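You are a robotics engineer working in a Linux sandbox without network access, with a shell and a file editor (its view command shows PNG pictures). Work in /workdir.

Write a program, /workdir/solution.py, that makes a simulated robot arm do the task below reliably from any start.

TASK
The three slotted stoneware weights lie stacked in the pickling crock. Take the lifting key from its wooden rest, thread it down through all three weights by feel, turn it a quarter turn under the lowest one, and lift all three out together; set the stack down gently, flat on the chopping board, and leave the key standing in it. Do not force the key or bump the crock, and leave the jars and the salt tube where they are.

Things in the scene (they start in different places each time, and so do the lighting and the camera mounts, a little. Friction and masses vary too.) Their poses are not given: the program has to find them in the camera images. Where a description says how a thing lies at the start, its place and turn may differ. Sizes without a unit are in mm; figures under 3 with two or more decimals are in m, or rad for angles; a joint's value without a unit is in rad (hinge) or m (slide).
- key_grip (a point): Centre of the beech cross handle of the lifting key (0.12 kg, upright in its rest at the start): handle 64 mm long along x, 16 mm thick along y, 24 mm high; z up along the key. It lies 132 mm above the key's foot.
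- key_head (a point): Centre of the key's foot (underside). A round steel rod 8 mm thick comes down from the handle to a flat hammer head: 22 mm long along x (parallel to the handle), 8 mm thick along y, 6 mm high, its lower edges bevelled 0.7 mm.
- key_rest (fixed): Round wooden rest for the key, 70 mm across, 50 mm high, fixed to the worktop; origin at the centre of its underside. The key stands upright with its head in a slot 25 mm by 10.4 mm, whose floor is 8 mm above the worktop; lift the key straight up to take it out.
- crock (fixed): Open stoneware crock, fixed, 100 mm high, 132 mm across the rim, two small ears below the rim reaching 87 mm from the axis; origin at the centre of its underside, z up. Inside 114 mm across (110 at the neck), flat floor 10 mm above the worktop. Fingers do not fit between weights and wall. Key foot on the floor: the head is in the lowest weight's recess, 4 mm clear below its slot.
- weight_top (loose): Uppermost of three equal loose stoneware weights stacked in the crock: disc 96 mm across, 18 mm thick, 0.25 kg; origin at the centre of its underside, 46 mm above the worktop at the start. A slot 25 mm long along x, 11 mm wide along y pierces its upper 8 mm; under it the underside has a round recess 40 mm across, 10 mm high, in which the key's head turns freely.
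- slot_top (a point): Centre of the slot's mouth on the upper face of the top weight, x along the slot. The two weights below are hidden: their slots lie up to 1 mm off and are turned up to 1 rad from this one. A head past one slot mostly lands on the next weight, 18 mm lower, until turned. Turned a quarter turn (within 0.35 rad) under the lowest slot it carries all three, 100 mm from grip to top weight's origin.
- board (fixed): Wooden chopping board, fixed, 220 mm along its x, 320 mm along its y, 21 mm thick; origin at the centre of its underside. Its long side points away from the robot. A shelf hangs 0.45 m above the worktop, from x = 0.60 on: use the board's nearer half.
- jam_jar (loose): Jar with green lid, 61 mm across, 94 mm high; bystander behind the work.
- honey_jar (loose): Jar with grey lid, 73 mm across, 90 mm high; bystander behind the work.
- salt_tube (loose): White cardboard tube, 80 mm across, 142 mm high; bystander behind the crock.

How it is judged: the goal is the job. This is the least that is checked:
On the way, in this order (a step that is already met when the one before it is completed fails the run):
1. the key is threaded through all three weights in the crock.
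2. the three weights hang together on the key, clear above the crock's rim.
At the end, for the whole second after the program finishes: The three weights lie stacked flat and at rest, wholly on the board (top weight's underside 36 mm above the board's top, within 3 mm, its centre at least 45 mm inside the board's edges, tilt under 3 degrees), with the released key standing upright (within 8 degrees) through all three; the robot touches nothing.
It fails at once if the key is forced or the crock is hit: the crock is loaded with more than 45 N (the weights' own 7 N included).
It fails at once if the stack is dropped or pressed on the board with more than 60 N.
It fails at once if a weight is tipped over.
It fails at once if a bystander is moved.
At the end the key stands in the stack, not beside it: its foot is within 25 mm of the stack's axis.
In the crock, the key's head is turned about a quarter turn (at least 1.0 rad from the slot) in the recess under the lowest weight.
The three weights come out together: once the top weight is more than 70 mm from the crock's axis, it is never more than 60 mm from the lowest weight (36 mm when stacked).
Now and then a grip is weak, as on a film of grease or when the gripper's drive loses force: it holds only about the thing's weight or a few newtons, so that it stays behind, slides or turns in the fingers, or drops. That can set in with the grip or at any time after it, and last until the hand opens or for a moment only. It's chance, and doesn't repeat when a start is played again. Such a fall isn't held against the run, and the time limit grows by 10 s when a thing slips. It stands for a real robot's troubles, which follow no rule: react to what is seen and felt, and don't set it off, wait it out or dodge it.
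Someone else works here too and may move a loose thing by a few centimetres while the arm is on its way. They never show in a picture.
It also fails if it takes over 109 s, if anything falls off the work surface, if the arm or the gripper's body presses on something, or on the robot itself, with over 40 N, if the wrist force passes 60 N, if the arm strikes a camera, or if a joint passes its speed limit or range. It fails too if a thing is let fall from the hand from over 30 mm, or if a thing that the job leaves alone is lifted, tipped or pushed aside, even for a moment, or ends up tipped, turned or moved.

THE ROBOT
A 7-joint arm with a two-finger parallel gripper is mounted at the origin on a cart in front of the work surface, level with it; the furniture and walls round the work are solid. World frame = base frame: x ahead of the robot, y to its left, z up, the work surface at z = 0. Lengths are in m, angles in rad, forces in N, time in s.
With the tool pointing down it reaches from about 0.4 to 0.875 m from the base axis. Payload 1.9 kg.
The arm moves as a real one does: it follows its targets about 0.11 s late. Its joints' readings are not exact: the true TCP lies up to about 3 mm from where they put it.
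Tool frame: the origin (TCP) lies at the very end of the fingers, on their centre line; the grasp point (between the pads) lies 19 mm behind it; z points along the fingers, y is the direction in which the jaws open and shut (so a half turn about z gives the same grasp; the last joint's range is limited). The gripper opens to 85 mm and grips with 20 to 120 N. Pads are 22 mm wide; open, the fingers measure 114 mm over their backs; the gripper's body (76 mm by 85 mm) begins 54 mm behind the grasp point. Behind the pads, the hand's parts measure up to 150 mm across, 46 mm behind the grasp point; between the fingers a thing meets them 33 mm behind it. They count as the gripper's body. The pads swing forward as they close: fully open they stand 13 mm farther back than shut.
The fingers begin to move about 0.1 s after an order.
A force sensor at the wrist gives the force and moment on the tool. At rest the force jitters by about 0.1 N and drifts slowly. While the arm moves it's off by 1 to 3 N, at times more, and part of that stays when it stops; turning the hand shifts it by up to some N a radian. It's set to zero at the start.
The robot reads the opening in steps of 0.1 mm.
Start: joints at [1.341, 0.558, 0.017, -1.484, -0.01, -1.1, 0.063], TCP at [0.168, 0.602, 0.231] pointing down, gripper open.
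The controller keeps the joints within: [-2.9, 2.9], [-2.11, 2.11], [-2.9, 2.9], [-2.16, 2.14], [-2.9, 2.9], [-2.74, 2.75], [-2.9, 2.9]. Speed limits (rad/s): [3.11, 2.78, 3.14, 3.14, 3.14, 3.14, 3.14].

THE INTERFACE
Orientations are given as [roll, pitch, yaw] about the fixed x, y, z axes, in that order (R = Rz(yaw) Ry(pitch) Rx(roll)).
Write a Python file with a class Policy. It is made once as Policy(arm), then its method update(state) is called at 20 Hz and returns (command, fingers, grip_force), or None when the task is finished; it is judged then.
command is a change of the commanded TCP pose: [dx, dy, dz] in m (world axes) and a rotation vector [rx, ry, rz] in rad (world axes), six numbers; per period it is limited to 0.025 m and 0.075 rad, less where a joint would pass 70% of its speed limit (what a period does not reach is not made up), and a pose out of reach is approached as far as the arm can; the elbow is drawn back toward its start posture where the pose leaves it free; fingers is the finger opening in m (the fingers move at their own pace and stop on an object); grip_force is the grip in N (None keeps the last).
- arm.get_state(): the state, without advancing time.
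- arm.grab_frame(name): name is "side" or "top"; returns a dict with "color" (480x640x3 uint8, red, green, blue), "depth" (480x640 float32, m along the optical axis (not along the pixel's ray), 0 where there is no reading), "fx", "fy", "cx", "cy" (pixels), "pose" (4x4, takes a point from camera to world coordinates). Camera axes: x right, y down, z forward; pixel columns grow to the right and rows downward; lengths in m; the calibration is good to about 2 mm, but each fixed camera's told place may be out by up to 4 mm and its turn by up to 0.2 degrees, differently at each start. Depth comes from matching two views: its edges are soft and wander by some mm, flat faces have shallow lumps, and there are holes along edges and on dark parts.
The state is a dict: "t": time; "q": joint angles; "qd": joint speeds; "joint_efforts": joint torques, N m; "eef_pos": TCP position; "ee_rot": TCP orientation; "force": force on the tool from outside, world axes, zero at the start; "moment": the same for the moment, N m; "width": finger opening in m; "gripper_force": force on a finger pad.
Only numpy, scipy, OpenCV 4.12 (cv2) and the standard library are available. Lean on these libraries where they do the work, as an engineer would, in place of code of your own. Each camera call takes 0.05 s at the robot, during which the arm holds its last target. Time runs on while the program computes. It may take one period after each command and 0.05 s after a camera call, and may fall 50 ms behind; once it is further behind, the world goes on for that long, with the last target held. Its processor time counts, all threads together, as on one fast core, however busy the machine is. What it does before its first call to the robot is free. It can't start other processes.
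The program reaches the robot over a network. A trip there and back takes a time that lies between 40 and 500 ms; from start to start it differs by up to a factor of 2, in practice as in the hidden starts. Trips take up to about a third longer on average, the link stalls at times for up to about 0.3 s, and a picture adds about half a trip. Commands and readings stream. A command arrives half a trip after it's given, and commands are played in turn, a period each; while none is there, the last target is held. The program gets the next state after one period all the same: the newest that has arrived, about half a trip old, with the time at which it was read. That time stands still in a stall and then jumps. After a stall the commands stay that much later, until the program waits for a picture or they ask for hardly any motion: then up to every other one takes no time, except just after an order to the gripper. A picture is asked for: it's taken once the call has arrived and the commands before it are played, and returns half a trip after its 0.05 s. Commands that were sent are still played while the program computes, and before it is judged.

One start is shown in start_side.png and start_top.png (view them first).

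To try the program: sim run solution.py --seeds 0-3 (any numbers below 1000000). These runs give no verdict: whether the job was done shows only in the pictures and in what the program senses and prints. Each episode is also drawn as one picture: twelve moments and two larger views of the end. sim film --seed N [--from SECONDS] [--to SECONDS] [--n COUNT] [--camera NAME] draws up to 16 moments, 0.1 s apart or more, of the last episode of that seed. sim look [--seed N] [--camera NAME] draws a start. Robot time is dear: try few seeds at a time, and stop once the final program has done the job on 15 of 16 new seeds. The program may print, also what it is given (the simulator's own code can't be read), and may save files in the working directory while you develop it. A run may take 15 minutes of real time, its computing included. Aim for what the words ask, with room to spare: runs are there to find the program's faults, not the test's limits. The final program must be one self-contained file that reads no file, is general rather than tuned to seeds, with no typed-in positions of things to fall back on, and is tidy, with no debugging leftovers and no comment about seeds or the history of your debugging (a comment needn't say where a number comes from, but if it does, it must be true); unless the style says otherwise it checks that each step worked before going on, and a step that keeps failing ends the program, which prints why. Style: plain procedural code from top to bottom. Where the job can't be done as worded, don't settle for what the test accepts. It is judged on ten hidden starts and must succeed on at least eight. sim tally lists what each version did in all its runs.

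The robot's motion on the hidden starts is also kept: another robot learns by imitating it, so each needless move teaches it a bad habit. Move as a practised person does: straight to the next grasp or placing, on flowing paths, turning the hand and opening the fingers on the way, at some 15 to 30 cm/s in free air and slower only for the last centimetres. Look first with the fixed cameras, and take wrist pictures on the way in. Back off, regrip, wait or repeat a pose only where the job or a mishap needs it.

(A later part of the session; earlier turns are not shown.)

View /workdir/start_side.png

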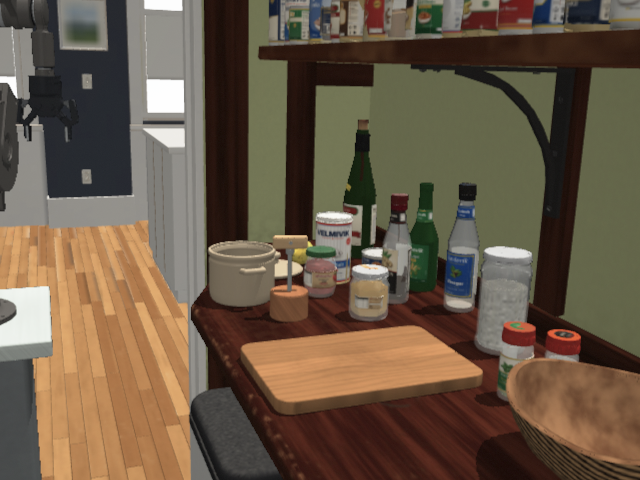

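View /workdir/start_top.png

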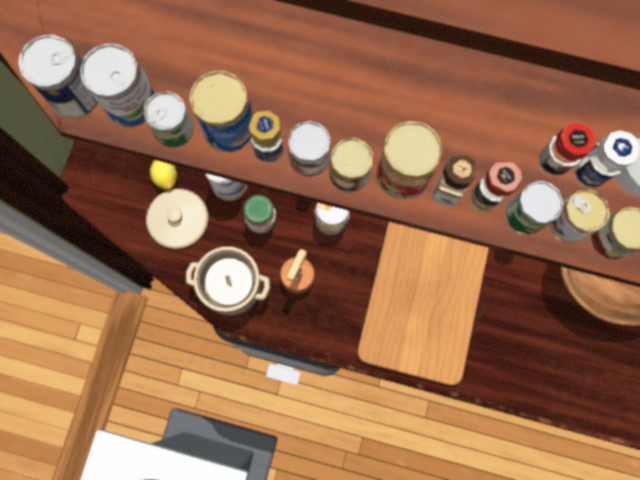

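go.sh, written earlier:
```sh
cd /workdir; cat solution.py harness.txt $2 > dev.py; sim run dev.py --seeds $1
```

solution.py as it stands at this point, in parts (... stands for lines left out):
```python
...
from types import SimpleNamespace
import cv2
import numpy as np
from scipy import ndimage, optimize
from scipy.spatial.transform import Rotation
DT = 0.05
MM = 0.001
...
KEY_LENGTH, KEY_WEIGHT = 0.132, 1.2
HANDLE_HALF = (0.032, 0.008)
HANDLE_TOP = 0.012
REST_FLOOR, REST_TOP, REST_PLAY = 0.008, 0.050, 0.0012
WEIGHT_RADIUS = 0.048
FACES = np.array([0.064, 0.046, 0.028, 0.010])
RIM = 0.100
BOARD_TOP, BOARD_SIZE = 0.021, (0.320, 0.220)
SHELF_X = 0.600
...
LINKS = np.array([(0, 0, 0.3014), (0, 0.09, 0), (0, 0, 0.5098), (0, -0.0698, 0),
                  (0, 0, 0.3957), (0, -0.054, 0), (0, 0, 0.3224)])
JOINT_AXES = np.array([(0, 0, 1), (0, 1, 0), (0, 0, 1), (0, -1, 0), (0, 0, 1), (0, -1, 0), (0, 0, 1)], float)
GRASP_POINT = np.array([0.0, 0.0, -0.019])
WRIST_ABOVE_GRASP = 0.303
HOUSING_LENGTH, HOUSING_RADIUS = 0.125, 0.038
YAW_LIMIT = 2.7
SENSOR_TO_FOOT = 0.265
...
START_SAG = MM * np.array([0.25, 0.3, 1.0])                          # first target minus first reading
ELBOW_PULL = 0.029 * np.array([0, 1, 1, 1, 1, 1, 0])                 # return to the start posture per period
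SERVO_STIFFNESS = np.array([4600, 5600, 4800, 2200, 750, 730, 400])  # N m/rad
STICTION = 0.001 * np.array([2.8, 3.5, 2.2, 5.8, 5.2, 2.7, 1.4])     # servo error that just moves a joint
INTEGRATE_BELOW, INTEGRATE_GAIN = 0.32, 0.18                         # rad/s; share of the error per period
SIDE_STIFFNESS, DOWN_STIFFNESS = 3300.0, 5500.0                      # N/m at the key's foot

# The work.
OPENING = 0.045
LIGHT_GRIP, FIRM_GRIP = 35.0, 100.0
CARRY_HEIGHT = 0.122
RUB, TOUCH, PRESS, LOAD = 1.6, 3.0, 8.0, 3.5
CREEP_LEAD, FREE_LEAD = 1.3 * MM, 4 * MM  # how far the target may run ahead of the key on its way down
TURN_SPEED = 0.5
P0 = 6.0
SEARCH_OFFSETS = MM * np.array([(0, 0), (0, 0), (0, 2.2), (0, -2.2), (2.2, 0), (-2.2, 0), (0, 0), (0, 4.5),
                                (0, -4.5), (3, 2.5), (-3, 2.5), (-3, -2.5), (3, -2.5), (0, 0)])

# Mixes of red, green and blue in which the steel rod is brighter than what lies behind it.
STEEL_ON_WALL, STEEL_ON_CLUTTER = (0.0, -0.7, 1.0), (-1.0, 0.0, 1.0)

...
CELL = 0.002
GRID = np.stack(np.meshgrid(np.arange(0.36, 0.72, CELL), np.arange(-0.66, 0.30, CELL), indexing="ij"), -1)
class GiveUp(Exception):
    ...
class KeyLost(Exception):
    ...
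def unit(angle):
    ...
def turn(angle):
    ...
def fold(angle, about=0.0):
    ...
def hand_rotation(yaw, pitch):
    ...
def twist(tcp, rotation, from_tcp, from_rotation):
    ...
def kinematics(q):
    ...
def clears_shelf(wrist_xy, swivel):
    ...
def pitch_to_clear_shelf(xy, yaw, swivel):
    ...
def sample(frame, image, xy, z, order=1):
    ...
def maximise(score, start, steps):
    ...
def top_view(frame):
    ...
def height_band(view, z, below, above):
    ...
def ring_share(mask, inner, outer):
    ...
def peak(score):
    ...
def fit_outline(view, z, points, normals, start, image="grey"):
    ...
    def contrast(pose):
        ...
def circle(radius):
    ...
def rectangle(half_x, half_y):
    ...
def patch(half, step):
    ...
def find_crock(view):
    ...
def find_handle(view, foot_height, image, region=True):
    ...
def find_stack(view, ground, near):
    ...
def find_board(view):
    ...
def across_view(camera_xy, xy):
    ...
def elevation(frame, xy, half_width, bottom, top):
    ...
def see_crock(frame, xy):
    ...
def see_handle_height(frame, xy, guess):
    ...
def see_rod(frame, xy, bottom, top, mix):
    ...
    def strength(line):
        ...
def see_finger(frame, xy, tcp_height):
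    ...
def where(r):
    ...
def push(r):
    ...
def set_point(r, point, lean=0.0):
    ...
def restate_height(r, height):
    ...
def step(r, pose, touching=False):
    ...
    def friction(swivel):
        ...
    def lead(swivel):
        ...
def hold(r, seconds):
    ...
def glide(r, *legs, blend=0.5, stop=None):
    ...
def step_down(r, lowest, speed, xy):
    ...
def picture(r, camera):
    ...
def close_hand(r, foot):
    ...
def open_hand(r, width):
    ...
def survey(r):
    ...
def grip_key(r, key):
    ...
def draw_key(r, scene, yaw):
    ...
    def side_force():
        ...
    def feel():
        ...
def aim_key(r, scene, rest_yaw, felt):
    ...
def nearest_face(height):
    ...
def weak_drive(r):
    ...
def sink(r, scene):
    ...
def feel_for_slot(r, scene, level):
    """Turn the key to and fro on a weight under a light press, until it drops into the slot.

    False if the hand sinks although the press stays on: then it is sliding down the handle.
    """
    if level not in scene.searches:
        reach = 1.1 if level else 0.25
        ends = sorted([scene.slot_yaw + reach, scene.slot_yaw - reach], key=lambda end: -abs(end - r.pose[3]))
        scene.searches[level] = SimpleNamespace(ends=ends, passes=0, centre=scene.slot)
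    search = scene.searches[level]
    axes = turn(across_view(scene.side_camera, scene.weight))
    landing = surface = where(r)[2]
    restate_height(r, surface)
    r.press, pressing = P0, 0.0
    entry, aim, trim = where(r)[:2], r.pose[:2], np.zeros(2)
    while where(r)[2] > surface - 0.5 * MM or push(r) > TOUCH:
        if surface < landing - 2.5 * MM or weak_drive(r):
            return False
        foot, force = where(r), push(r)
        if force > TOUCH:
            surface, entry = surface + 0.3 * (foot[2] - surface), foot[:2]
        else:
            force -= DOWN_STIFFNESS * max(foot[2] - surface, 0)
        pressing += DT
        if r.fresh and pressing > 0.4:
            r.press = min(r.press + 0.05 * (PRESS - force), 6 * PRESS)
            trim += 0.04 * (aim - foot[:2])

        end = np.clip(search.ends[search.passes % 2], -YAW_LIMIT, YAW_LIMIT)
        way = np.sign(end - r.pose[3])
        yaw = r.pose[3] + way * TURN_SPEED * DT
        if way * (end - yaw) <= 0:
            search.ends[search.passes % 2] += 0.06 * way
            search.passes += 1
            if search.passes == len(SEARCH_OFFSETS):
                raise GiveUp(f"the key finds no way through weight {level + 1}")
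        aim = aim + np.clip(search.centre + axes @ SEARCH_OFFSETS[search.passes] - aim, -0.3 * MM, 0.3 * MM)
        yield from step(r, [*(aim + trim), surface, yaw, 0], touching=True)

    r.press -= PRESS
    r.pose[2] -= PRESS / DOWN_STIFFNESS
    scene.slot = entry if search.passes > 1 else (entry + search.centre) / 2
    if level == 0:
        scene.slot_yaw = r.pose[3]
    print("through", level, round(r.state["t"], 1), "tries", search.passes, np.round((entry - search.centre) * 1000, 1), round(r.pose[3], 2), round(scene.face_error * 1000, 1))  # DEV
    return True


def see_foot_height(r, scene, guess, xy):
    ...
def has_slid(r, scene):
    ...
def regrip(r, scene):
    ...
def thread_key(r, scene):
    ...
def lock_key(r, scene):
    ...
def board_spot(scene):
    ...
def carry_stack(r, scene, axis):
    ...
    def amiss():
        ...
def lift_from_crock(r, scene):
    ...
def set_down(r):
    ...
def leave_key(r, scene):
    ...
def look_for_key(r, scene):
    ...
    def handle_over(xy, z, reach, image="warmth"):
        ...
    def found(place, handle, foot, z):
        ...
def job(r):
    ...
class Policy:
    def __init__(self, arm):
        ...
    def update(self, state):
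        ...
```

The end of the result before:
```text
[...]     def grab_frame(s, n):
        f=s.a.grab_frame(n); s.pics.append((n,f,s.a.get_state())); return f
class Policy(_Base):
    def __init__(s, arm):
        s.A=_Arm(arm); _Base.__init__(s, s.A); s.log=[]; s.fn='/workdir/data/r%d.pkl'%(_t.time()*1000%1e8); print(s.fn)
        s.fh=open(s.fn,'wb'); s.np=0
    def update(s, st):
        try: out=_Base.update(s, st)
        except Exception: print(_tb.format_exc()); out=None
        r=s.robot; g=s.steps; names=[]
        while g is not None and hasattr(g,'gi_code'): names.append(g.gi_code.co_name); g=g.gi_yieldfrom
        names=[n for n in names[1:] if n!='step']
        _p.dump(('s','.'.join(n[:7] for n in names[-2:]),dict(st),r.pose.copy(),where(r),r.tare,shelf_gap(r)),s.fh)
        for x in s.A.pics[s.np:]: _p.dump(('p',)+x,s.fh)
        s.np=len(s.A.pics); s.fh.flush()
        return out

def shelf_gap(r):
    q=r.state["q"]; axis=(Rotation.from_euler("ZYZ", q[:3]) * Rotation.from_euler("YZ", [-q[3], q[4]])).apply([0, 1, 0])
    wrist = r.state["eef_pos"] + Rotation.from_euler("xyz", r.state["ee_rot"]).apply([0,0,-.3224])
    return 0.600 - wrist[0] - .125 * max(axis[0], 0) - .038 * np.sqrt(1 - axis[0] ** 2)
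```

```bash
cd /workdir && sed -n 288,603p solution.py
```

```text
def see_crock(frame, xy):
    """How far to the right of xy, and how much too high, the side picture shows the crock."""
    s, z, colour = elevation(frame, xy, 0.085, 0.0, 0.140)
    sideways = np.sqrt(np.linalg.norm(ndimage.gaussian_filter(colour, (1.5, 1.5, 0), (0, 1, 0)), axis=2) + 0.5)
    shifts = np.arange(-0.016, 0.016, MM / 5)
    wall = sideways[(z > 0.025) & (z < 0.100)].mean(0)
    right = shifts[(np.interp(shifts - 0.0645, s, wall) + np.interp(shifts + 0.0645, s, wall)).argmax()]

    slope = (frame["pose"][2, 3] - RIM) / np.linalg.norm(xy - frame["pose"][:2, 3])
    arc = np.linspace(-1.0, 1.0, 41)
    columns = np.broadcast_to((right + 0.064 * np.sin(arc) - s[0]) * 2 / MM, (len(shifts), len(arc)))
    rows = (RIM + shifts[:, None] + 0.061 * slope * np.cos(arc) - z[0]) * 2 / MM
    darker_above = -ndimage.gaussian_filter(colour.mean(2), 1.5, (1, 0))
    return right, shifts[ndimage.map_coordinates(darker_above, [rows, columns], order=1).mean(1).argmax()]


def see_handle_height(frame, xy, guess):
    """Height at which the side picture shows the handle's centre, over the crock near xy, or None."""
    stoneware = cv2.cvtColor(elevation(frame, xy, 0.030, RIM - 0.006, RIM + 0.004)[2] / 255, cv2.COLOR_RGB2HSV)
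    dull = np.median(stoneware[..., 1])
    _, z, colour = elevation(frame, xy, 0.040, guess - 0.045, guess + 0.045)
    hue, saturation, value = cv2.split(cv2.cvtColor(colour / 255, cv2.COLOR_RGB2HSV))
    wood = (hue > 18) & (hue < 42) & (saturation > dull + 0.07) & (saturation < dull + 0.32) & (value > 0.25)
    wood = ndimage.binary_opening(wood, np.ones((24, 8)))
    return np.median(z[np.nonzero(wood)[0]]) if wood.any() else None


def see_rod(frame, xy, bottom, top, mix):
    """Offset to the right of xy of the rod at the height `bottom`, and its slope, or None."""
    s, z, colour = elevation(frame, xy, 0.050, bottom, top)
    ridge = -ndimage.gaussian_filter(colour @ mix, (3, 7), (0, 2)) * 100
    rows = np.arange(0, len(z), 4)

    def strength(line):
        columns = (line[0] + line[1] * (z[rows] - bottom) - s[0]) * 2 / MM
        return ndimage.map_coordinates(ridge, [rows, columns], order=1).mean()
    lines = [np.array([a, b]) for a in np.arange(-0.036, 0.037, 0.003) for b in np.arange(-0.28, 0.29, 0.04)]
    line = maximise(strength, max(lines, key=strength), [MM, 0.01])
    return line if strength(line) > 8 else None


def see_finger(frame, xy, tcp_height):
    """Offset to the right of xy of the near finger: a dark strip framed by its pale pad."""
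    s, _, colour = elevation(frame, xy, 0.030, tcp_height + 0.008, tcp_height + 0.026)
    rise = ndimage.gaussian_filter1d(colour[..., 2].mean(0), 1.5, order=1)
    shifts = np.arange(-0.016, 0.016, MM / 10)
    left, right = -np.interp(shifts - 0.007, s, rise), np.interp(shifts + 0.007, s, rise)
    return shifts[(np.sqrt(np.maximum(left, 0) * np.maximum(right, 0))).argmax()]


# ---------------------------------------------------------------- moving and feeling

def where(r):
    """Measured position of the working point."""
    return r.state["eef_pos"] + Rotation.from_euler("xyz", r.state["ee_rot"]).apply(r.point)


def push(r):
    """Upward force on the key since the last tare."""
    return r.state["force"][2] - r.tare


def set_point(r, point, lean=0.0):
    """From now on steer this point of the tool frame, of a key that leans by `lean` in the hand."""
    r.pose[:3] += r.wanted[1].apply(point - r.point)
    r.pose[4] += lean - r.lean
    r.point, r.lean = point, lean


def restate_height(r, height):
    """Take back the part of a descent that a contact has prevented."""
    r.wanted[0][2] += height - r.pose[2]
    r.pose[2] = height


def step(r, pose, touching=False):
    """Command one period's motion to `pose`, pressing down with r.press.

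    A joint that reverses sticks for several millimetres of tool travel, more than a slot's clearance.
    So the joints' targets, their friction and the servos' integrators are modelled here, and each
    joint is led by as much as holds it back. The integrators stand still in contact and at speed.
    """
    if r.holding and r.state["width"] < 0.011:
        raise KeyLost("it slid out of the fingers")
    r.pose = np.array(pose, float)
    rotation = hand_rotation(r.pose[3], r.pose[4] - r.lean)
    tcp = r.pose[:3] - rotation.apply(r.point)
    model_tcp, model_rotation, jacobian = kinematics(r.targets)
    inverse, elbow = np.linalg.pinv(jacobian), np.linalg.svd(jacobian)[2][-1]
    drift = elbow @ (ELBOW_PULL * (r.home - r.targets))
    move = inverse @ twist(tcp, rotation, *r.wanted)

    def friction(swivel):
        return np.clip(r.friction + 20 * (move + swivel * elbow), -STICTION, STICTION)

    def lead(swivel):
        return friction(swivel) - r.press * jacobian[2] / SERVO_STIFFNESS - r.integral

    swivel = optimize.brentq(lambda s: s + elbow @ (lead(s) - r.lead) - drift, -0.3, 0.3, xtol=1e-6)
    r.lead, r.friction, r.wanted = lead(swivel), friction(swivel), (tcp, rotation)
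    if not touching and abs(move + swivel * elbow).max() < INTEGRATE_BELOW * DT:
        r.integral = r.integral + INTEGRATE_GAIN * r.lead

    command = twist(tcp, rotation, *r.sent) + jacobian @ r.lead
    command /= max(1.0, np.linalg.norm(command[:3]) / 0.024, np.linalg.norm(command[3:]) / 0.074)
    r.sent = r.sent[0] + command[:3], Rotation.from_rotvec(command[3:]) * r.sent[1]
    r.targets = r.targets + inverse @ twist(*r.sent, model_tcp, model_rotation) + drift * elbow
    yield command, r.fingers, r.grip


def hold(r, seconds):
    for _ in range(round(seconds / DT)):
        yield from step(r, r.pose)


def glide(r, *legs, blend=0.5, stop=None):
    """Pass through (pose, speed) legs with rounded corners; break off and return False if stop() is true."""
    poses, times = [r.pose], [0.0]
    for pose, speed in legs:
        change = np.array(pose) - poses[-1]
        poses.append(np.array(pose, float))
        times.append(times[-1] + max(np.linalg.norm(change[:3]) / speed, abs(change[3:]).max() / 1.2, DT))
    half = round(blend / DT / 2)
    window = np.hanning(2 * half + 3)[1:-1]
    ticks = np.arange(1 - half, np.ceil(times[-1] / DT) + half + 1) * DT
    path = np.array([np.interp(ticks, times, column) for column in np.transpose(poses)]).T
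    for pose in ndimage.convolve1d(path, window / window.sum(), axis=0, mode="nearest"):
        if stop and stop():
            return False
        yield from step(r, pose)
    return True


def step_down(r, lowest, speed, xy):
    """One period's descent, to no lower than `lowest`, edging toward xy."""
    pose = r.pose.copy()
    pose[:2] += np.clip(xy - pose[:2], -0.2 * MM, 0.2 * MM)
    pose[2] -= np.clip(pose[2] - lowest, 0, speed * DT)
    r.press *= 0.8
    yield from step(r, pose)


def picture(r, camera):
    """Take a picture once the arm has caught up with its target."""
    yield from hold(r, 0.15)
    frame = r.arm.grab_frame(camera)
    r.state = r.arm.get_state()
    return frame


def close_hand(r, foot):
    """Grip the handle of a key whose foot stands at `foot`, and steer that foot from then on."""
    r.fingers = 0.0
    for _ in range(40):
        yield from step(r, r.pose)
        if r.state["width"] < 0.018:
            break
    yield from hold(r, 0.2)
    if not 0.012 < r.state["width"] < 0.020:
        raise KeyLost("the fingers did not close on its handle")
    r.holding = True
    hand = Rotation.from_euler("xyz", r.state["ee_rot"])
    set_point(r, hand.inv().apply(foot - r.state["eef_pos"]) * [1, 0, 1], lean=-r.pose[4])


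def open_hand(r, width):
    """Let go, slowly at first, so that the key is left standing."""
    r.holding, r.press = False, 0.0
    set_point(r, GRASP_POINT)
    yield from hold(r, 0.1)
    for opening in (0.015, 0.0155, 0.016, 0.0165, 0.017, 0.018, 0.021, 0.028, 0.036, width):
        r.fingers = min(opening, width)
        yield from step(r, r.pose)


# ---------------------------------------------------------------- taking the key

def survey(r):
    """Find everything from the start pose. scene.error turns the top camera's positions into the arm's."""
    view = top_view(r.arm.grab_frame("top"))
    scene = SimpleNamespace(side_camera=r.arm.grab_frame("side")["pose"][:2, 3], error=np.zeros(2),
                            side_rise=0.0, face_error=0.0, face_doubt=2 * MM, slot=None, lock_yaw=None, searches={})
    scene.crock, scene.weight, scene.slot_yaw = find_crock(view)
    scene.board_corner, scene.board_yaw = find_board(view)
    handle = find_handle(view, REST_FLOOR, "grey")
    if handle is None:
        raise GiveUp("no key is seen in its rest")
    scene.rest = handle[0]
    return scene, SimpleNamespace(place="rest", handle=handle[0], yaw=handle[1], foot=np.r_[handle[0], REST_FLOOR])


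def grip_key(r, key):
    """Come down over the handle and grip it, with the hand pitched back if the shelf demands it."""
    along, across = turn(key.yaw).T @ (key.handle - key.foot[:2])
    xy = key.foot[:2] + along * unit(key.yaw)
    height = key.foot[2] + np.sqrt(KEY_LENGTH ** 2 - along ** 2)
    pitch = pitch_to_clear_shelf(xy, key.yaw, 0.14 if key.place == "rest" else 0.0)
    r.fingers = min(OPENING + 2 * abs(across), 0.085)
    r.grip = LIGHT_GRIP if key.place == "rest" else FIRM_GRIP
    legs = [([*xy, height + 0.075, key.yaw, pitch], 0.28), ([*xy, height + 0.020, key.yaw, pitch], 0.15),
            ([*xy, height, key.yaw, pitch], 0.07)]
    start, end = np.arctan2(r.pose[1], r.pose[0]), np.arctan2(xy[1], xy[0])
    if start - end > 0.8:
        # Bow the path outward, clear of the arm's inner reach.
        share = 0.6
        via = 0.46 * unit(start + share * (end - start))
        legs.insert(0, ([*via, r.pose[2], r.pose[3] + share * (key.yaw - r.pose[3]), pitch], 0.28))
    yield from glide(r, *legs, blend=0.7)
    r.tare, r.moment_tare = r.state["force"][2] - KEY_WEIGHT, r.state["moment"].copy()
    yield from close_hand(r, key.foot)


def draw_key(r, scene, yaw):
    """Draw the key out of its rest and carry it over the crock; return how far sideways the rest was felt.

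    A pitched hand draws back as it rises, so that the key swivels into line with it in the light grip.
    """
    across = unit(yaw + np.pi / 2)
    pitch = r.pose[4] - r.lean
    felt = []

    def side_force():
        mx, my, _ = r.state["moment"] - r.moment_tare
        return np.array([-my, mx]) @ across / SENSOR_TO_FOOT

    def feel():
        if REST_FLOOR + 0.003 < where(r)[2] < REST_TOP - 0.006:
            felt.append(((where(r)[:2] - scene.rest) @ across, side_force()))
        if r.pose[2] > REST_TOP + 0.010:
            r.grip = FIRM_GRIP

    for _ in range(3):
        if abs(side_force()) < 8:
            break
        give = np.clip(side_force() / SIDE_STIFFNESS, -4 * MM, 4 * MM)
        yield from glide(r, (r.pose + np.r_[give * across, 0, 0, 0], 0.02), blend=0.2)
        yield from hold(r, 0.45)

    # Go on leaning lightly on the slot's wall: that tells where it is.
    give = np.sign(side_force()) * max(abs(side_force()) - 2.5, 0) / SIDE_STIFFNESS
    foot = scene.rest + across * ((r.pose[:2] - scene.rest) @ across + give)
    foot -= unit(yaw) * min(1.5 * MM, abs(pitch) * KEY_LENGTH)
    set_point(r, GRASP_POINT + [0, 0, np.linalg.norm(r.point - GRASP_POINT)])
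    facing = across_view(scene.side_camera, scene.weight)
    yield from glide(r, (r.pose + [0, 0, 0.004, 0, 0], 0.03), ([*foot, 0.036, yaw, pitch], 0.05),
                     ([*foot, 0.062, yaw, pitch], 0.08), ([*foot, CARRY_HEIGHT - 0.004, yaw, pitch], 0.15),
                     ([*scene.weight, CARRY_HEIGHT, facing, 0], 0.2), blend=0.4, stop=feel)
    if not felt:
        return 0.0
    position, force = np.transpose(felt)
    centres = np.arange(-0.012, 0.012, MM / 10)
    gap = centres[:, None] - position
    misfit = abs(SIDE_STIFFNESS * (gap - np.clip(gap, -REST_PLAY, REST_PLAY)) - force).mean(1)
    return centres[misfit < misfit.min() + 0.1].mean()


def aim_key(r, scene, rest_yaw, felt):
    """Measure key, finger and crock in one side picture, and bring the key just over the top slot."""
    frame = yield from picture(r, "side")
    r.tare = r.state["force"][2]
    foot, tcp = where(r), r.state["eef_pos"]
    crock, scene.side_rise = see_crock(frame, scene.crock)
    handle = see_handle_height(frame, foot[:2], foot[2] + KEY_LENGTH)
    rod = see_rod(frame, foot[:2], foot[2] + 0.010, foot[2] + 0.090, STEEL_ON_WALL)
    if handle is None or rod is None:
        raise GiveUp("the key is not seen in the hand")
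    finger = see_finger(frame, tcp[:2], tcp[2] + scene.side_rise)
    sunk = foot[2] + KEY_LENGTH - (handle - scene.side_rise)
    print("side", np.round(1000 * np.array([crock, scene.side_rise, sunk, rod[0], finger, felt]), 1), round(rod[1], 3))  # DEV
    set_point(r, r.point + [rod[0] - 0.010 * rod[1] - finger, 0, sunk if abs(sunk) > 3 * MM else 0], lean=-rod[1])

    # The picture gives the error across the line of sight, the rest's wall the error across the handle.
    scene.error = np.linalg.solve([unit(r.pose[3]), unit(rest_yaw + np.pi / 2)], [crock - finger, felt])
    scene.slot = scene.weight + scene.error
    yield from glide(r, ([*scene.slot, FACES[0] + 0.012, scene.slot_yaw, 0], 0.09),
                     ([*scene.slot, FACES[0] + scene.face_doubt + MM, scene.slot_yaw, 0], 0.025), blend=0.3)


# ---------------------------------------------------------------- threading

def nearest_face(height):
    return abs(FACES - height).argmin()


def weak_drive(r):
    return r.state["gripper_force"] < 0.6 * FIRM_GRIP


def sink(r, scene):
    """Lower the key through all the slots it fits, creeping at each face, until it is held up or nears the floor.

    False if the hand goes down against a steady small force: then it is sliding down the handle.
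    """
    faces = FACES + scene.face_error
    bottom, rubbing, last_free = faces[3] + 1.5 * MM, 0.0, where(r)[2]
    for _ in range(600):
        height = where(r)[2]
        if push(r) > TOUCH or height < bottom + 0.5 * MM:
            return True
        rubbing += 0.3 * (push(r) - rubbing)
        if rubbing < RUB:
            last_free = height
        elif height < last_free - 3 * MM:
            return False
        room = height - faces[faces < height + scene.face_doubt + 0.5 * MM].max() - scene.face_doubt
        free = max(rubbing, push(r)) < RUB
        lead = np.clip(CREEP_LEAD + 0.55 * room * free, CREEP_LEAD, FREE_LEAD)
        yield from step_down(r, max(height - lead, bottom), lead / 0.35, scene.slot)
    raise GiveUp("the arm does not follow downward")


def feel_for_slot(r, scene, level):
    """Turn the key to and fro on a weight under a light press, until it drops into the slot.

    False if the hand sinks although the press stays on: then it is sliding down the handle.
    """
```

```bash
cd /workdir && sed -i 's/^P0 = 6.0$//; s/RUB, TOUCH, PRESS, LOAD = 1.6, 3.0, 8.0, 3.5/RUB, TOUCH, FIRST_PRESS, PRESS, LOAD = 1.6, 3.0, 5.5, 8.0, 3.5/; s/r.press, pressing = P0, 0.0/r.press, pressing = FIRST_PRESS, 0.0/; s/CREEP_LEAD, FREE_LEAD = 1.3 \* MM/CREEP_LEAD, FREE_LEAD = 1.1 * MM/' solution.py && python3 - <<'E'
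s=open('/workdir/solution.py').read()
s=s.replace("TURN_SPEED = 0.5\n\nSEARCH","TURN_SPEED = 0.5\nSEARCH")
open('/workdir/solution.py','w').write(s)
E
bash go.sh 15-18; cat show.py; cat v8.py
```

```text
seed 15: ran (2.14 s, 0.12 s of it while the program computed)
  peaks (forces smoothed over 0.04 s; joint_speed as a share of its limit): {'wrist_N': 0.02, 'joint_speed': 0.0}
  printed:
    /workdir/data/r23262198.pkl
    Stopped: the key cannot be reached without touching the shelf.
seed 16: ran (32.74 s, 0.11 s of it while the program computed)
  peaks (forces smoothed over 0.04 s; joint_speed as a share of its limit): {'wrist_N': 16.08, 'joint_speed': 0.33}
  printed:
    /workdir/data/r23262200.pkl
    side [ 1.  -0.4  1.1 -0.9 -2.5  2.1] -0.008
    through 1 16.0 tries 0 [-0.6  0.2] 1.48 0.2
    through 2 19.4 tries 0 [0.  0.2] 0.78 0.2
    foot seen -2.1 yaw 0.78
    end [-0.00050148  0.00014059]
seed 17: ran (34.04 s, 0.11 s of it while the program computed)
  peaks (forces smoothed over 0.04 s; joint_speed as a share of its limit): {'wrist_N': 12.07, 'joint_speed': 0.32}
  printed:
    /workdir/data/r23262238.pkl
    side [ 0.4 -3.4  0.1  0.  -5.5 -0. ] 0.0
    through 1 17.7 tries 1 [0.3 0.3] 0.31 -0.1
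    foot seen 0.1 yaw 0.31
    end [-7.49640259e-03  2.21956335e-05]
seed 18: ran (31.77 s, 0.28 s of it while the program computed)
  peaks (forces smoothed over 0.04 s; joint_speed as a share of its limit): {'wrist_N': 9.43, 'joint_speed': 0.33}
  printed:
    /workdir/data/r23262326.pkl
    side [-2.   3.4  0.4 -9.7 -5.  -3.6] 0.025
    through 1 16.0 tries 0 [-0.4 -0.3] -0.05 -0.1
    foot seen -0.3 yaw -0.05
    end [-0.00506281  0.01400185]
seed 16 drawn, picture: /workdir/pics/film_32_16.png
seed 17 drawn, picture: /workdir/pics/film_32_17.png
seed 18 drawn, picture: /workdir/pics/film_32_18.png
4 run
import pickle,sys,glob,os
from plot import *
def load(fn):
    L=[];P=[];f=open(fn,'rb')
    while 1:
        try: x=pickle.load(f)
        except Exception: break
        (L if x[0]=='s' else P).append(x[1:])
    return L,P
if __name__=='__main__':
    fn=glob.glob('data/r*%s*'%sys.argv[1])[0]; L,P=load(fn); t0,t1=map(float,sys.argv[2:4]) if len(sys.argv)>2 else (0,200)
    L=[l for l in L if t0<=l[1]['t']<=t1]
    g=lambda k:np.array([l[1][k] for l in L]); t=g('t'); c=np.array([l[2] for l in L]); w=np.array([l[3] for l in L]); tare=np.array([l[4] for l in L])
    m=np.median(w[:,:2],0); M=g('moment')
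    plot(t,[('z cmd,meas',np.c_[c[:,2],w[:,2]]*1000),('Fz',g('force')[:,2]-tare),('Fxy from M',np.c_[-M[:,1],M[:,0]]/.265),('x y meas, cmd',np.clip(np.c_[w[:,:2]-m,c[:,:2]-m]*1000,-7,7)),('z lead',np.clip((w[:,2]-c[:,2])*1000,-4,8)),('yaw',np.c_[c[:,3],g('ee_rot')[:,2]]),('width,gf,gap',np.c_[g('width')*1000,g('gripper_force'),np.clip([l[5]*1000 for l in L],-20,60)])],tags=[l[0] for l in L],fn=sys.argv[4] if len(sys.argv)>4 else 'a.png',H=170)
import glob,sys,os
from solution import *
from show import load
cols=[]
for fn in sorted(glob.glob('data/r[0-9]*'),key=os.path.getmtime)[-int(sys.argv[1]):]:
    L,P=load(fn); col=[]
    for n,f,st in (P[3],P[-1]):
        s,z,c=elevation(f,st['eef_pos'][:2],.055,.02 if len(col) else .09,.2)
        hue,sat,val=cv2.split(cv2.cvtColor(c/255,cv2.COLOR_RGB2HSV)); w=(hue>18)&(hue<42)&(sat>.35)&(sat<.62)&(val>.3); w=ndimage.binary_opening(w,np.ones((24,8)))
        a=c[::-1,:,::-1].astype('u1'); b=a.copy(); b[w[::-1]]=(255,0,0); col.append(np.vstack([a,b]))
    cols.append(np.vstack(col))
cv2.imwrite('a.png',np.hstack(cols))
```

```bash
cd /workdir && python3 - <<'E'
from solution import *
from show import load
import glob,os
for fn in sorted(glob.glob('data/r[0-9]*'),key=os.path.getmtime)[-20:]:
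    L,P=load(fn)
    if not P: continue
    v=top_view(P[0][1]); h=find_handle(v,REST_FLOOR,'grey'); c=find_crock(v)
    try: p=pitch_to_clear_shelf(h[0],h[1],.14)
    except GiveUp: p=None
    print(fn,np.round(h[0],3),round(h[1],2),np.round(c[0],3),p and round(p,2), round(min([l[5] for l in L if l[0].startswith(('grip','draw'))]+[1])*1000,1), round(min(l[5] for l in L)*1000,1))
E
sim look --seed 15
```

```text
data/r22346878.pkl [ 0.544 -0.145] -0.1 [ 0.499 -0.009] 0.14 9.0 9.0
data/r22346892.pkl [ 0.567 -0.153] -0.21 [ 0.488 -0.051] 0.21 4.8 4.8
data/r22346952.pkl [ 0.536 -0.241] -0.14 [ 0.507 -0.047] 0.16 6.5 6.5
data/r22346838.pkl [ 0.451 -0.185] -0.31 [ 0.496 -0.044] 0.0 51.1 12.5
data/r22668394.pkl [ 0.536 -0.241] -0.14 [ 0.507 -0.047] 0.16 6.5 6.5
data/r22668452.pkl [ 0.544 -0.145] -0.1 [ 0.499 -0.009] 0.14 8.9 8.9
data/r22668451.pkl [ 0.479 -0.201] -0.74 [ 0.509 -0.021] 0.0 21.1 15.8
data/r22669196.pkl [ 0.455 -0.197] -0.12 [ 0.501 -0.045] 0.0 46.9 14.5
data/r22756926.pkl [ 0.478 -0.225] 0.62 [ 0.514 -0.048] 0.0 25.5 14.4
data/r22756778.pkl [ 0.508 -0.202] 0.47 [ 0.516 -0.045] 0.06 11.4 11.4
data/r22756653.pkl [ 0.469 -0.142] 0.25 [ 0.494 -0.011] 0.0 44.7 14.0
data/r22811299.pkl [ 0.539 -0.165] -0.3 [ 0.494 -0.01 ] 0.13 7.9 7.9
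data/r22812847.pkl [ 0.478 -0.148] -0.01 [ 0.513 -0.016] 0.0 34.8 14.6
data/r22810567.pkl [ 0.442 -0.177] 0.11 [ 0.483 -0.036] 0.0 61.5 18.4
data/r22756760.pkl [ 0.488 -0.172] 0.53 [ 0.504 -0.015] 0.0 8.2 7.9
data/r22852172.pkl [ 0.527 -0.191] -0.27 [ 0.507 -0.037] 0.11 9.3 9.3
data/r23262198.pkl [ 0.562 -0.227] 0.8 [ 0.505 -0.017] None 1000 423.7
data/r23262326.pkl [ 0.531 -0.198] 0.25 [ 0.497 -0.022] 0.13 6.7 6.7
data/r23262200.pkl [ 0.461 -0.178] -0.38 [ 0.5   -0.041] 0.0 42.8 6.4
data/r23262238.pkl [ 0.448 -0.17 ] -0.41 [ 0.507 -0.051] 0.0 52.0 2.7
picture: /workdir/pics/look_1.png
```

```bash
cd /workdir && python3 show.py 23262238; for s in $(seq 200 235); do sim look --seed $s --camera top | awk '{print $2}' | xargs -I{} cp {} /tmp/l_$s.png; done; python3 -c "
import cv2;print(cv2.imread('/tmp/l_200.png').shape)"
```

View /workdir/a.png

View /tmp/l_200.png

```text
(480, 640, 3)
```

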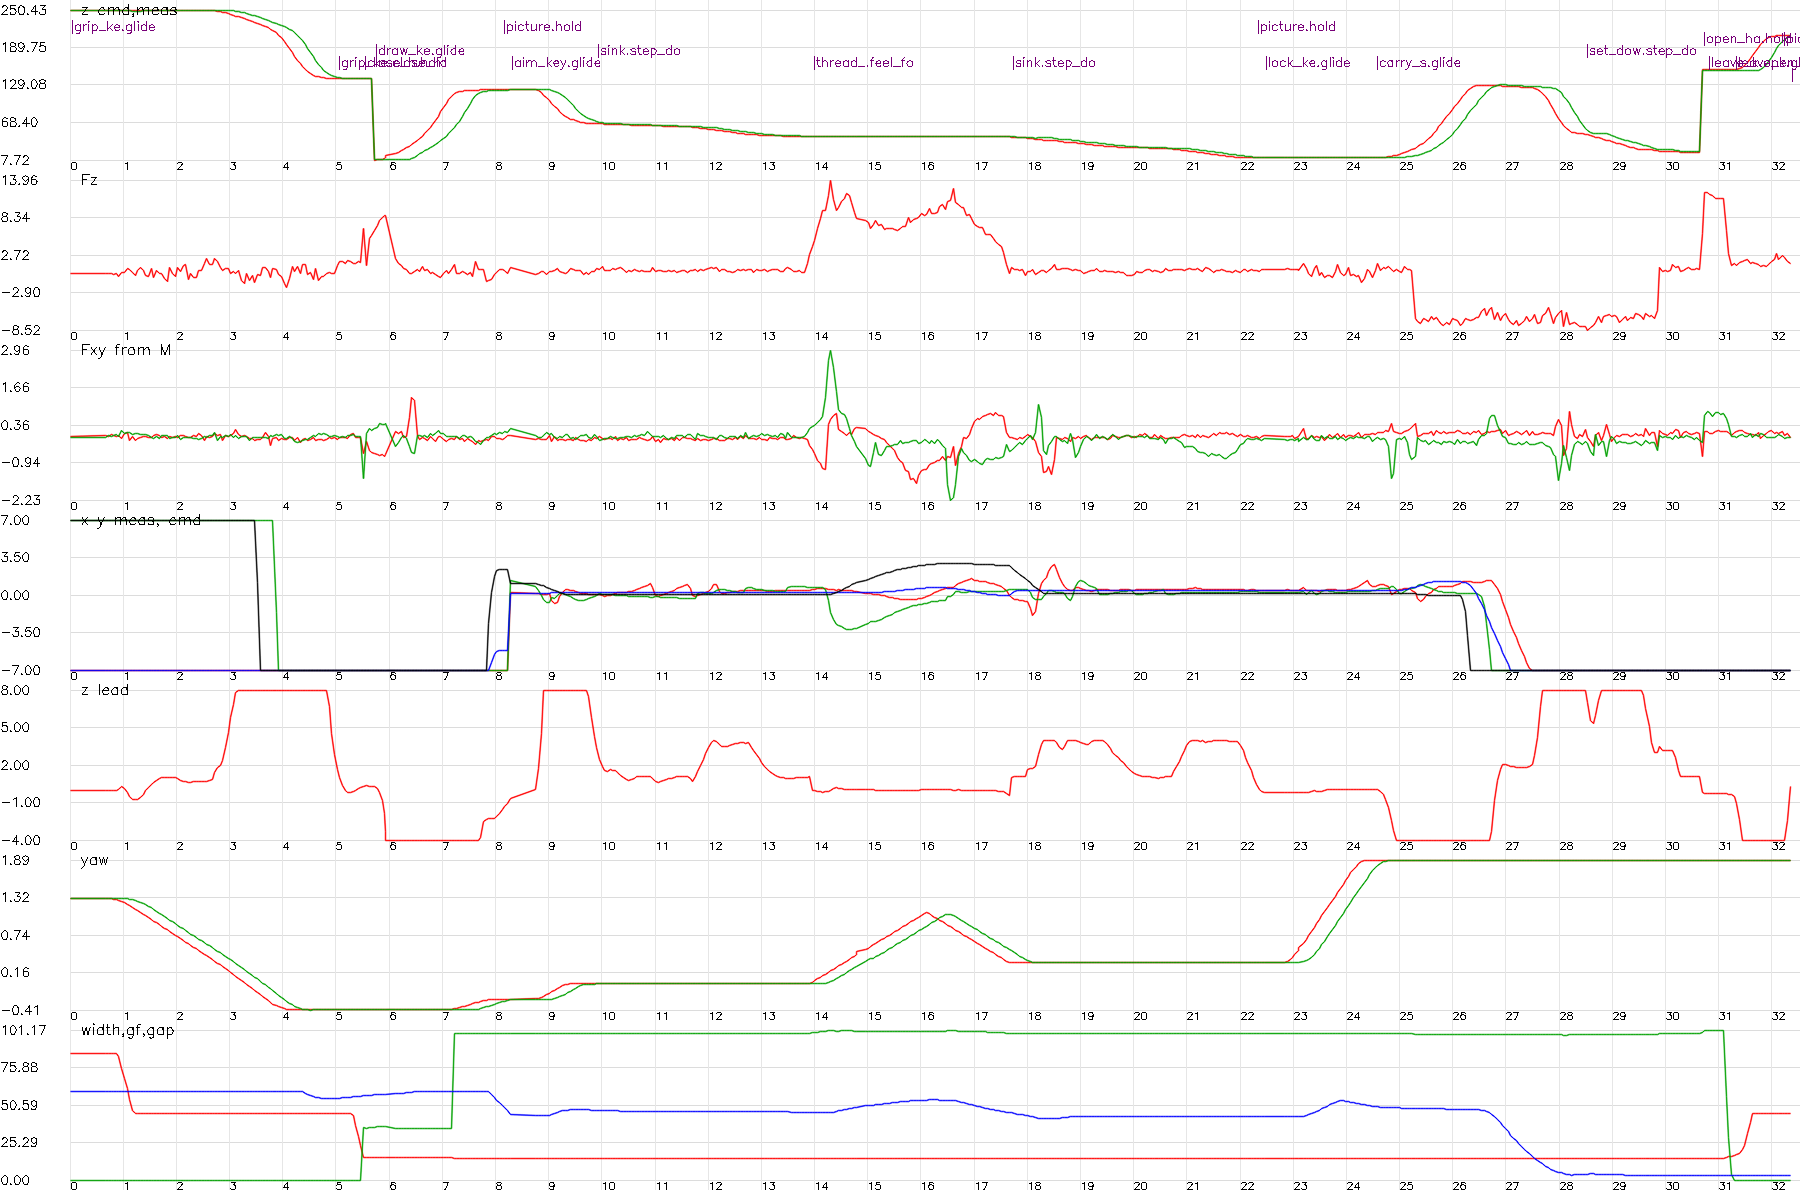

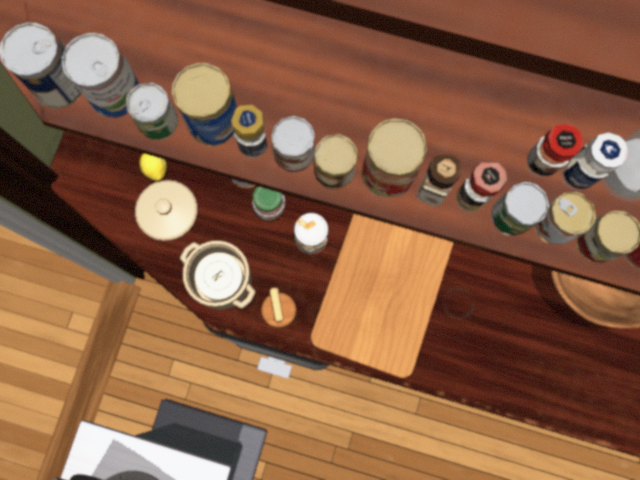

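```bash
cd /workdir && python3 - <<'E'
from solution import *
from show import load
import glob,os
seen=set()
for fn in sorted(glob.glob('data/r[0-9]*'),key=os.path.getmtime)[-24:]:
    L,P=load(fn)
    if not P: continue
    v=top_view(P[0][1]); c,y=find_board(v)
    sc=SimpleNamespace(board_corner=c,board_yaw=y,error=np.zeros(2)); s=board_spot(sc)
    g=[l for l in L if l[0].startswith(('set_dow','open','leave'))]
    print(fn,np.round(c,3),round(y,2),np.round(s,3),np.round((s-c)@turn(y),3), g and (round(min(l[5] for l in g)*1000,1), np.round(g[0][2][:4],3), round(g[0][1]['q'][2],2)))
import cv2
ims=[cv2.imread(f'/tmp/l_{s}.png')[190:400,170:470] for s in range(200,236)]
cv2.imwrite('a.png',np.vstack([np.hstack(ims[i*6:i*6+6]) for i in range(6)]))
E
```

View /workdir/a.png

```text
data/r21302636.pkl [ 0.424 -0.281] -0.02 [ 0.485 -0.351] [ 0.062 -0.068] []
data/r21302595.pkl [ 0.413 -0.29 ] 0.05 [ 0.484 -0.354] [ 0.068 -0.068] []
data/r22346878.pkl [ 0.424 -0.281] -0.02 [ 0.485 -0.351] [ 0.062 -0.068] (np.float64(9.3), array([ 0.485, -0.354,  0.056,  1.971]), np.float64(-0.01))
data/r22346892.pkl [ 0.415 -0.23 ] 0.04 [ 0.492 -0.295] [ 0.074 -0.068] (np.float64(15.0), array([ 0.492, -0.295,  0.056,  1.125]), np.float64(-0.02))
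data/r22346952.pkl [ 0.413 -0.311] 0.06 [ 0.483 -0.375] [ 0.066 -0.068] (np.float64(12.3), array([ 0.483, -0.376,  0.057,  0.375]), np.float64(-0.01))
data/r22346838.pkl [ 0.412 -0.282] 0.02 [ 0.486 -0.348] [ 0.072 -0.068] (np.float64(12.5), array([ 0.486, -0.351,  0.057, -0.315]), np.float64(-0.01))
data/r22668394.pkl [ 0.413 -0.311] 0.06 [ 0.483 -0.375] [ 0.066 -0.068] (np.float64(12.2), array([ 0.483, -0.376,  0.057,  0.35 ]), np.float64(-0.01))
data/r22668452.pkl [ 0.424 -0.281] -0.02 [ 0.485 -0.351] [ 0.062 -0.068] (np.float64(9.2), array([ 0.485, -0.354,  0.056,  2.02 ]), np.float64(-0.0))
data/r22668451.pkl [ 0.41  -0.277] 0.05 [ 0.487 -0.341] [ 0.074 -0.068] (np.float64(15.8), array([ 0.487, -0.343,  0.056, -0.065]), np.float64(-0.02))
data/r22669196.pkl [ 0.416 -0.304] 0.05 [ 0.483 -0.369] [ 0.064 -0.068] (np.float64(14.5), array([ 0.483, -0.369,  0.057,  1.975]), np.float64(0.01))
data/r22756926.pkl [ 0.414 -0.312] 0.01 [ 0.483 -0.379] [ 0.068 -0.068] (np.float64(14.4), array([ 0.482, -0.381,  0.05 ,  1.33 ]), np.float64(0.01))
data/r22756778.pkl [ 0.426 -0.267] 0.01 [ 0.487 -0.335] [ 0.06  -0.068] (np.float64(12.3), array([ 0.487, -0.338,  0.05 ,  1.835]), np.float64(-0.01))
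data/r22756653.pkl [ 0.437 -0.211] -0.01 [ 0.494 -0.28 ] [ 0.058 -0.068] (np.float64(14.0), array([ 0.495, -0.279,  0.051,  1.22 ]), np.float64(-0.03))
data/r22811299.pkl [ 0.41  -0.269] 0.04 [ 0.487 -0.334] [ 0.074 -0.068] []
data/r22812847.pkl [ 0.425 -0.223] 0.01 [ 0.494 -0.29 ] [ 0.068 -0.068] (np.float64(14.6), array([ 0.492, -0.29 ,  0.051,  1.04 ]), np.float64(-0.0))
data/r22810567.pkl [ 0.413 -0.265] 0.03 [ 0.488 -0.331] [ 0.072 -0.068] (np.float64(18.4), array([ 0.487, -0.331,  0.05 ,  0.245]), np.float64(-0.03))
data/r22756760.pkl [ 0.436 -0.251] 0.05 [ 0.495 -0.316] [ 0.056 -0.068] (np.float64(7.9), array([ 0.496, -0.317,  0.05 ,  1.33 ]), np.float64(-0.02))
data/r22852172.pkl [ 0.425 -0.281] 0.05 [ 0.486 -0.346] [ 0.058 -0.068] (np.float64(10.5), array([ 0.489, -0.352,  0.05 ,  1.405]), np.float64(-0.0))
data/r23262198.pkl [ 0.418 -0.295] 0.01 [ 0.483 -0.362] [ 0.064 -0.068] []
data/r23262326.pkl [ 0.431 -0.258] 0.01 [ 0.488 -0.326] [ 0.056 -0.068] (np.float64(11.3), array([ 0.49 , -0.329,  0.051,  1.525]), np.float64(0.01))
data/r23262200.pkl [ 0.413 -0.247] -0.01 [ 0.488 -0.316] [ 0.076 -0.068] (np.float64(6.4), array([ 0.489, -0.315,  0.05 , -0.787]), np.float64(-0.16))
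data/r23262238.pkl [ 0.439 -0.266] -0.03 [ 0.492 -0.336] [ 0.056 -0.068] (np.float64(2.7), array([ 0.498, -0.339,  0.05 ,  1.885]), np.float64(0.02))
```

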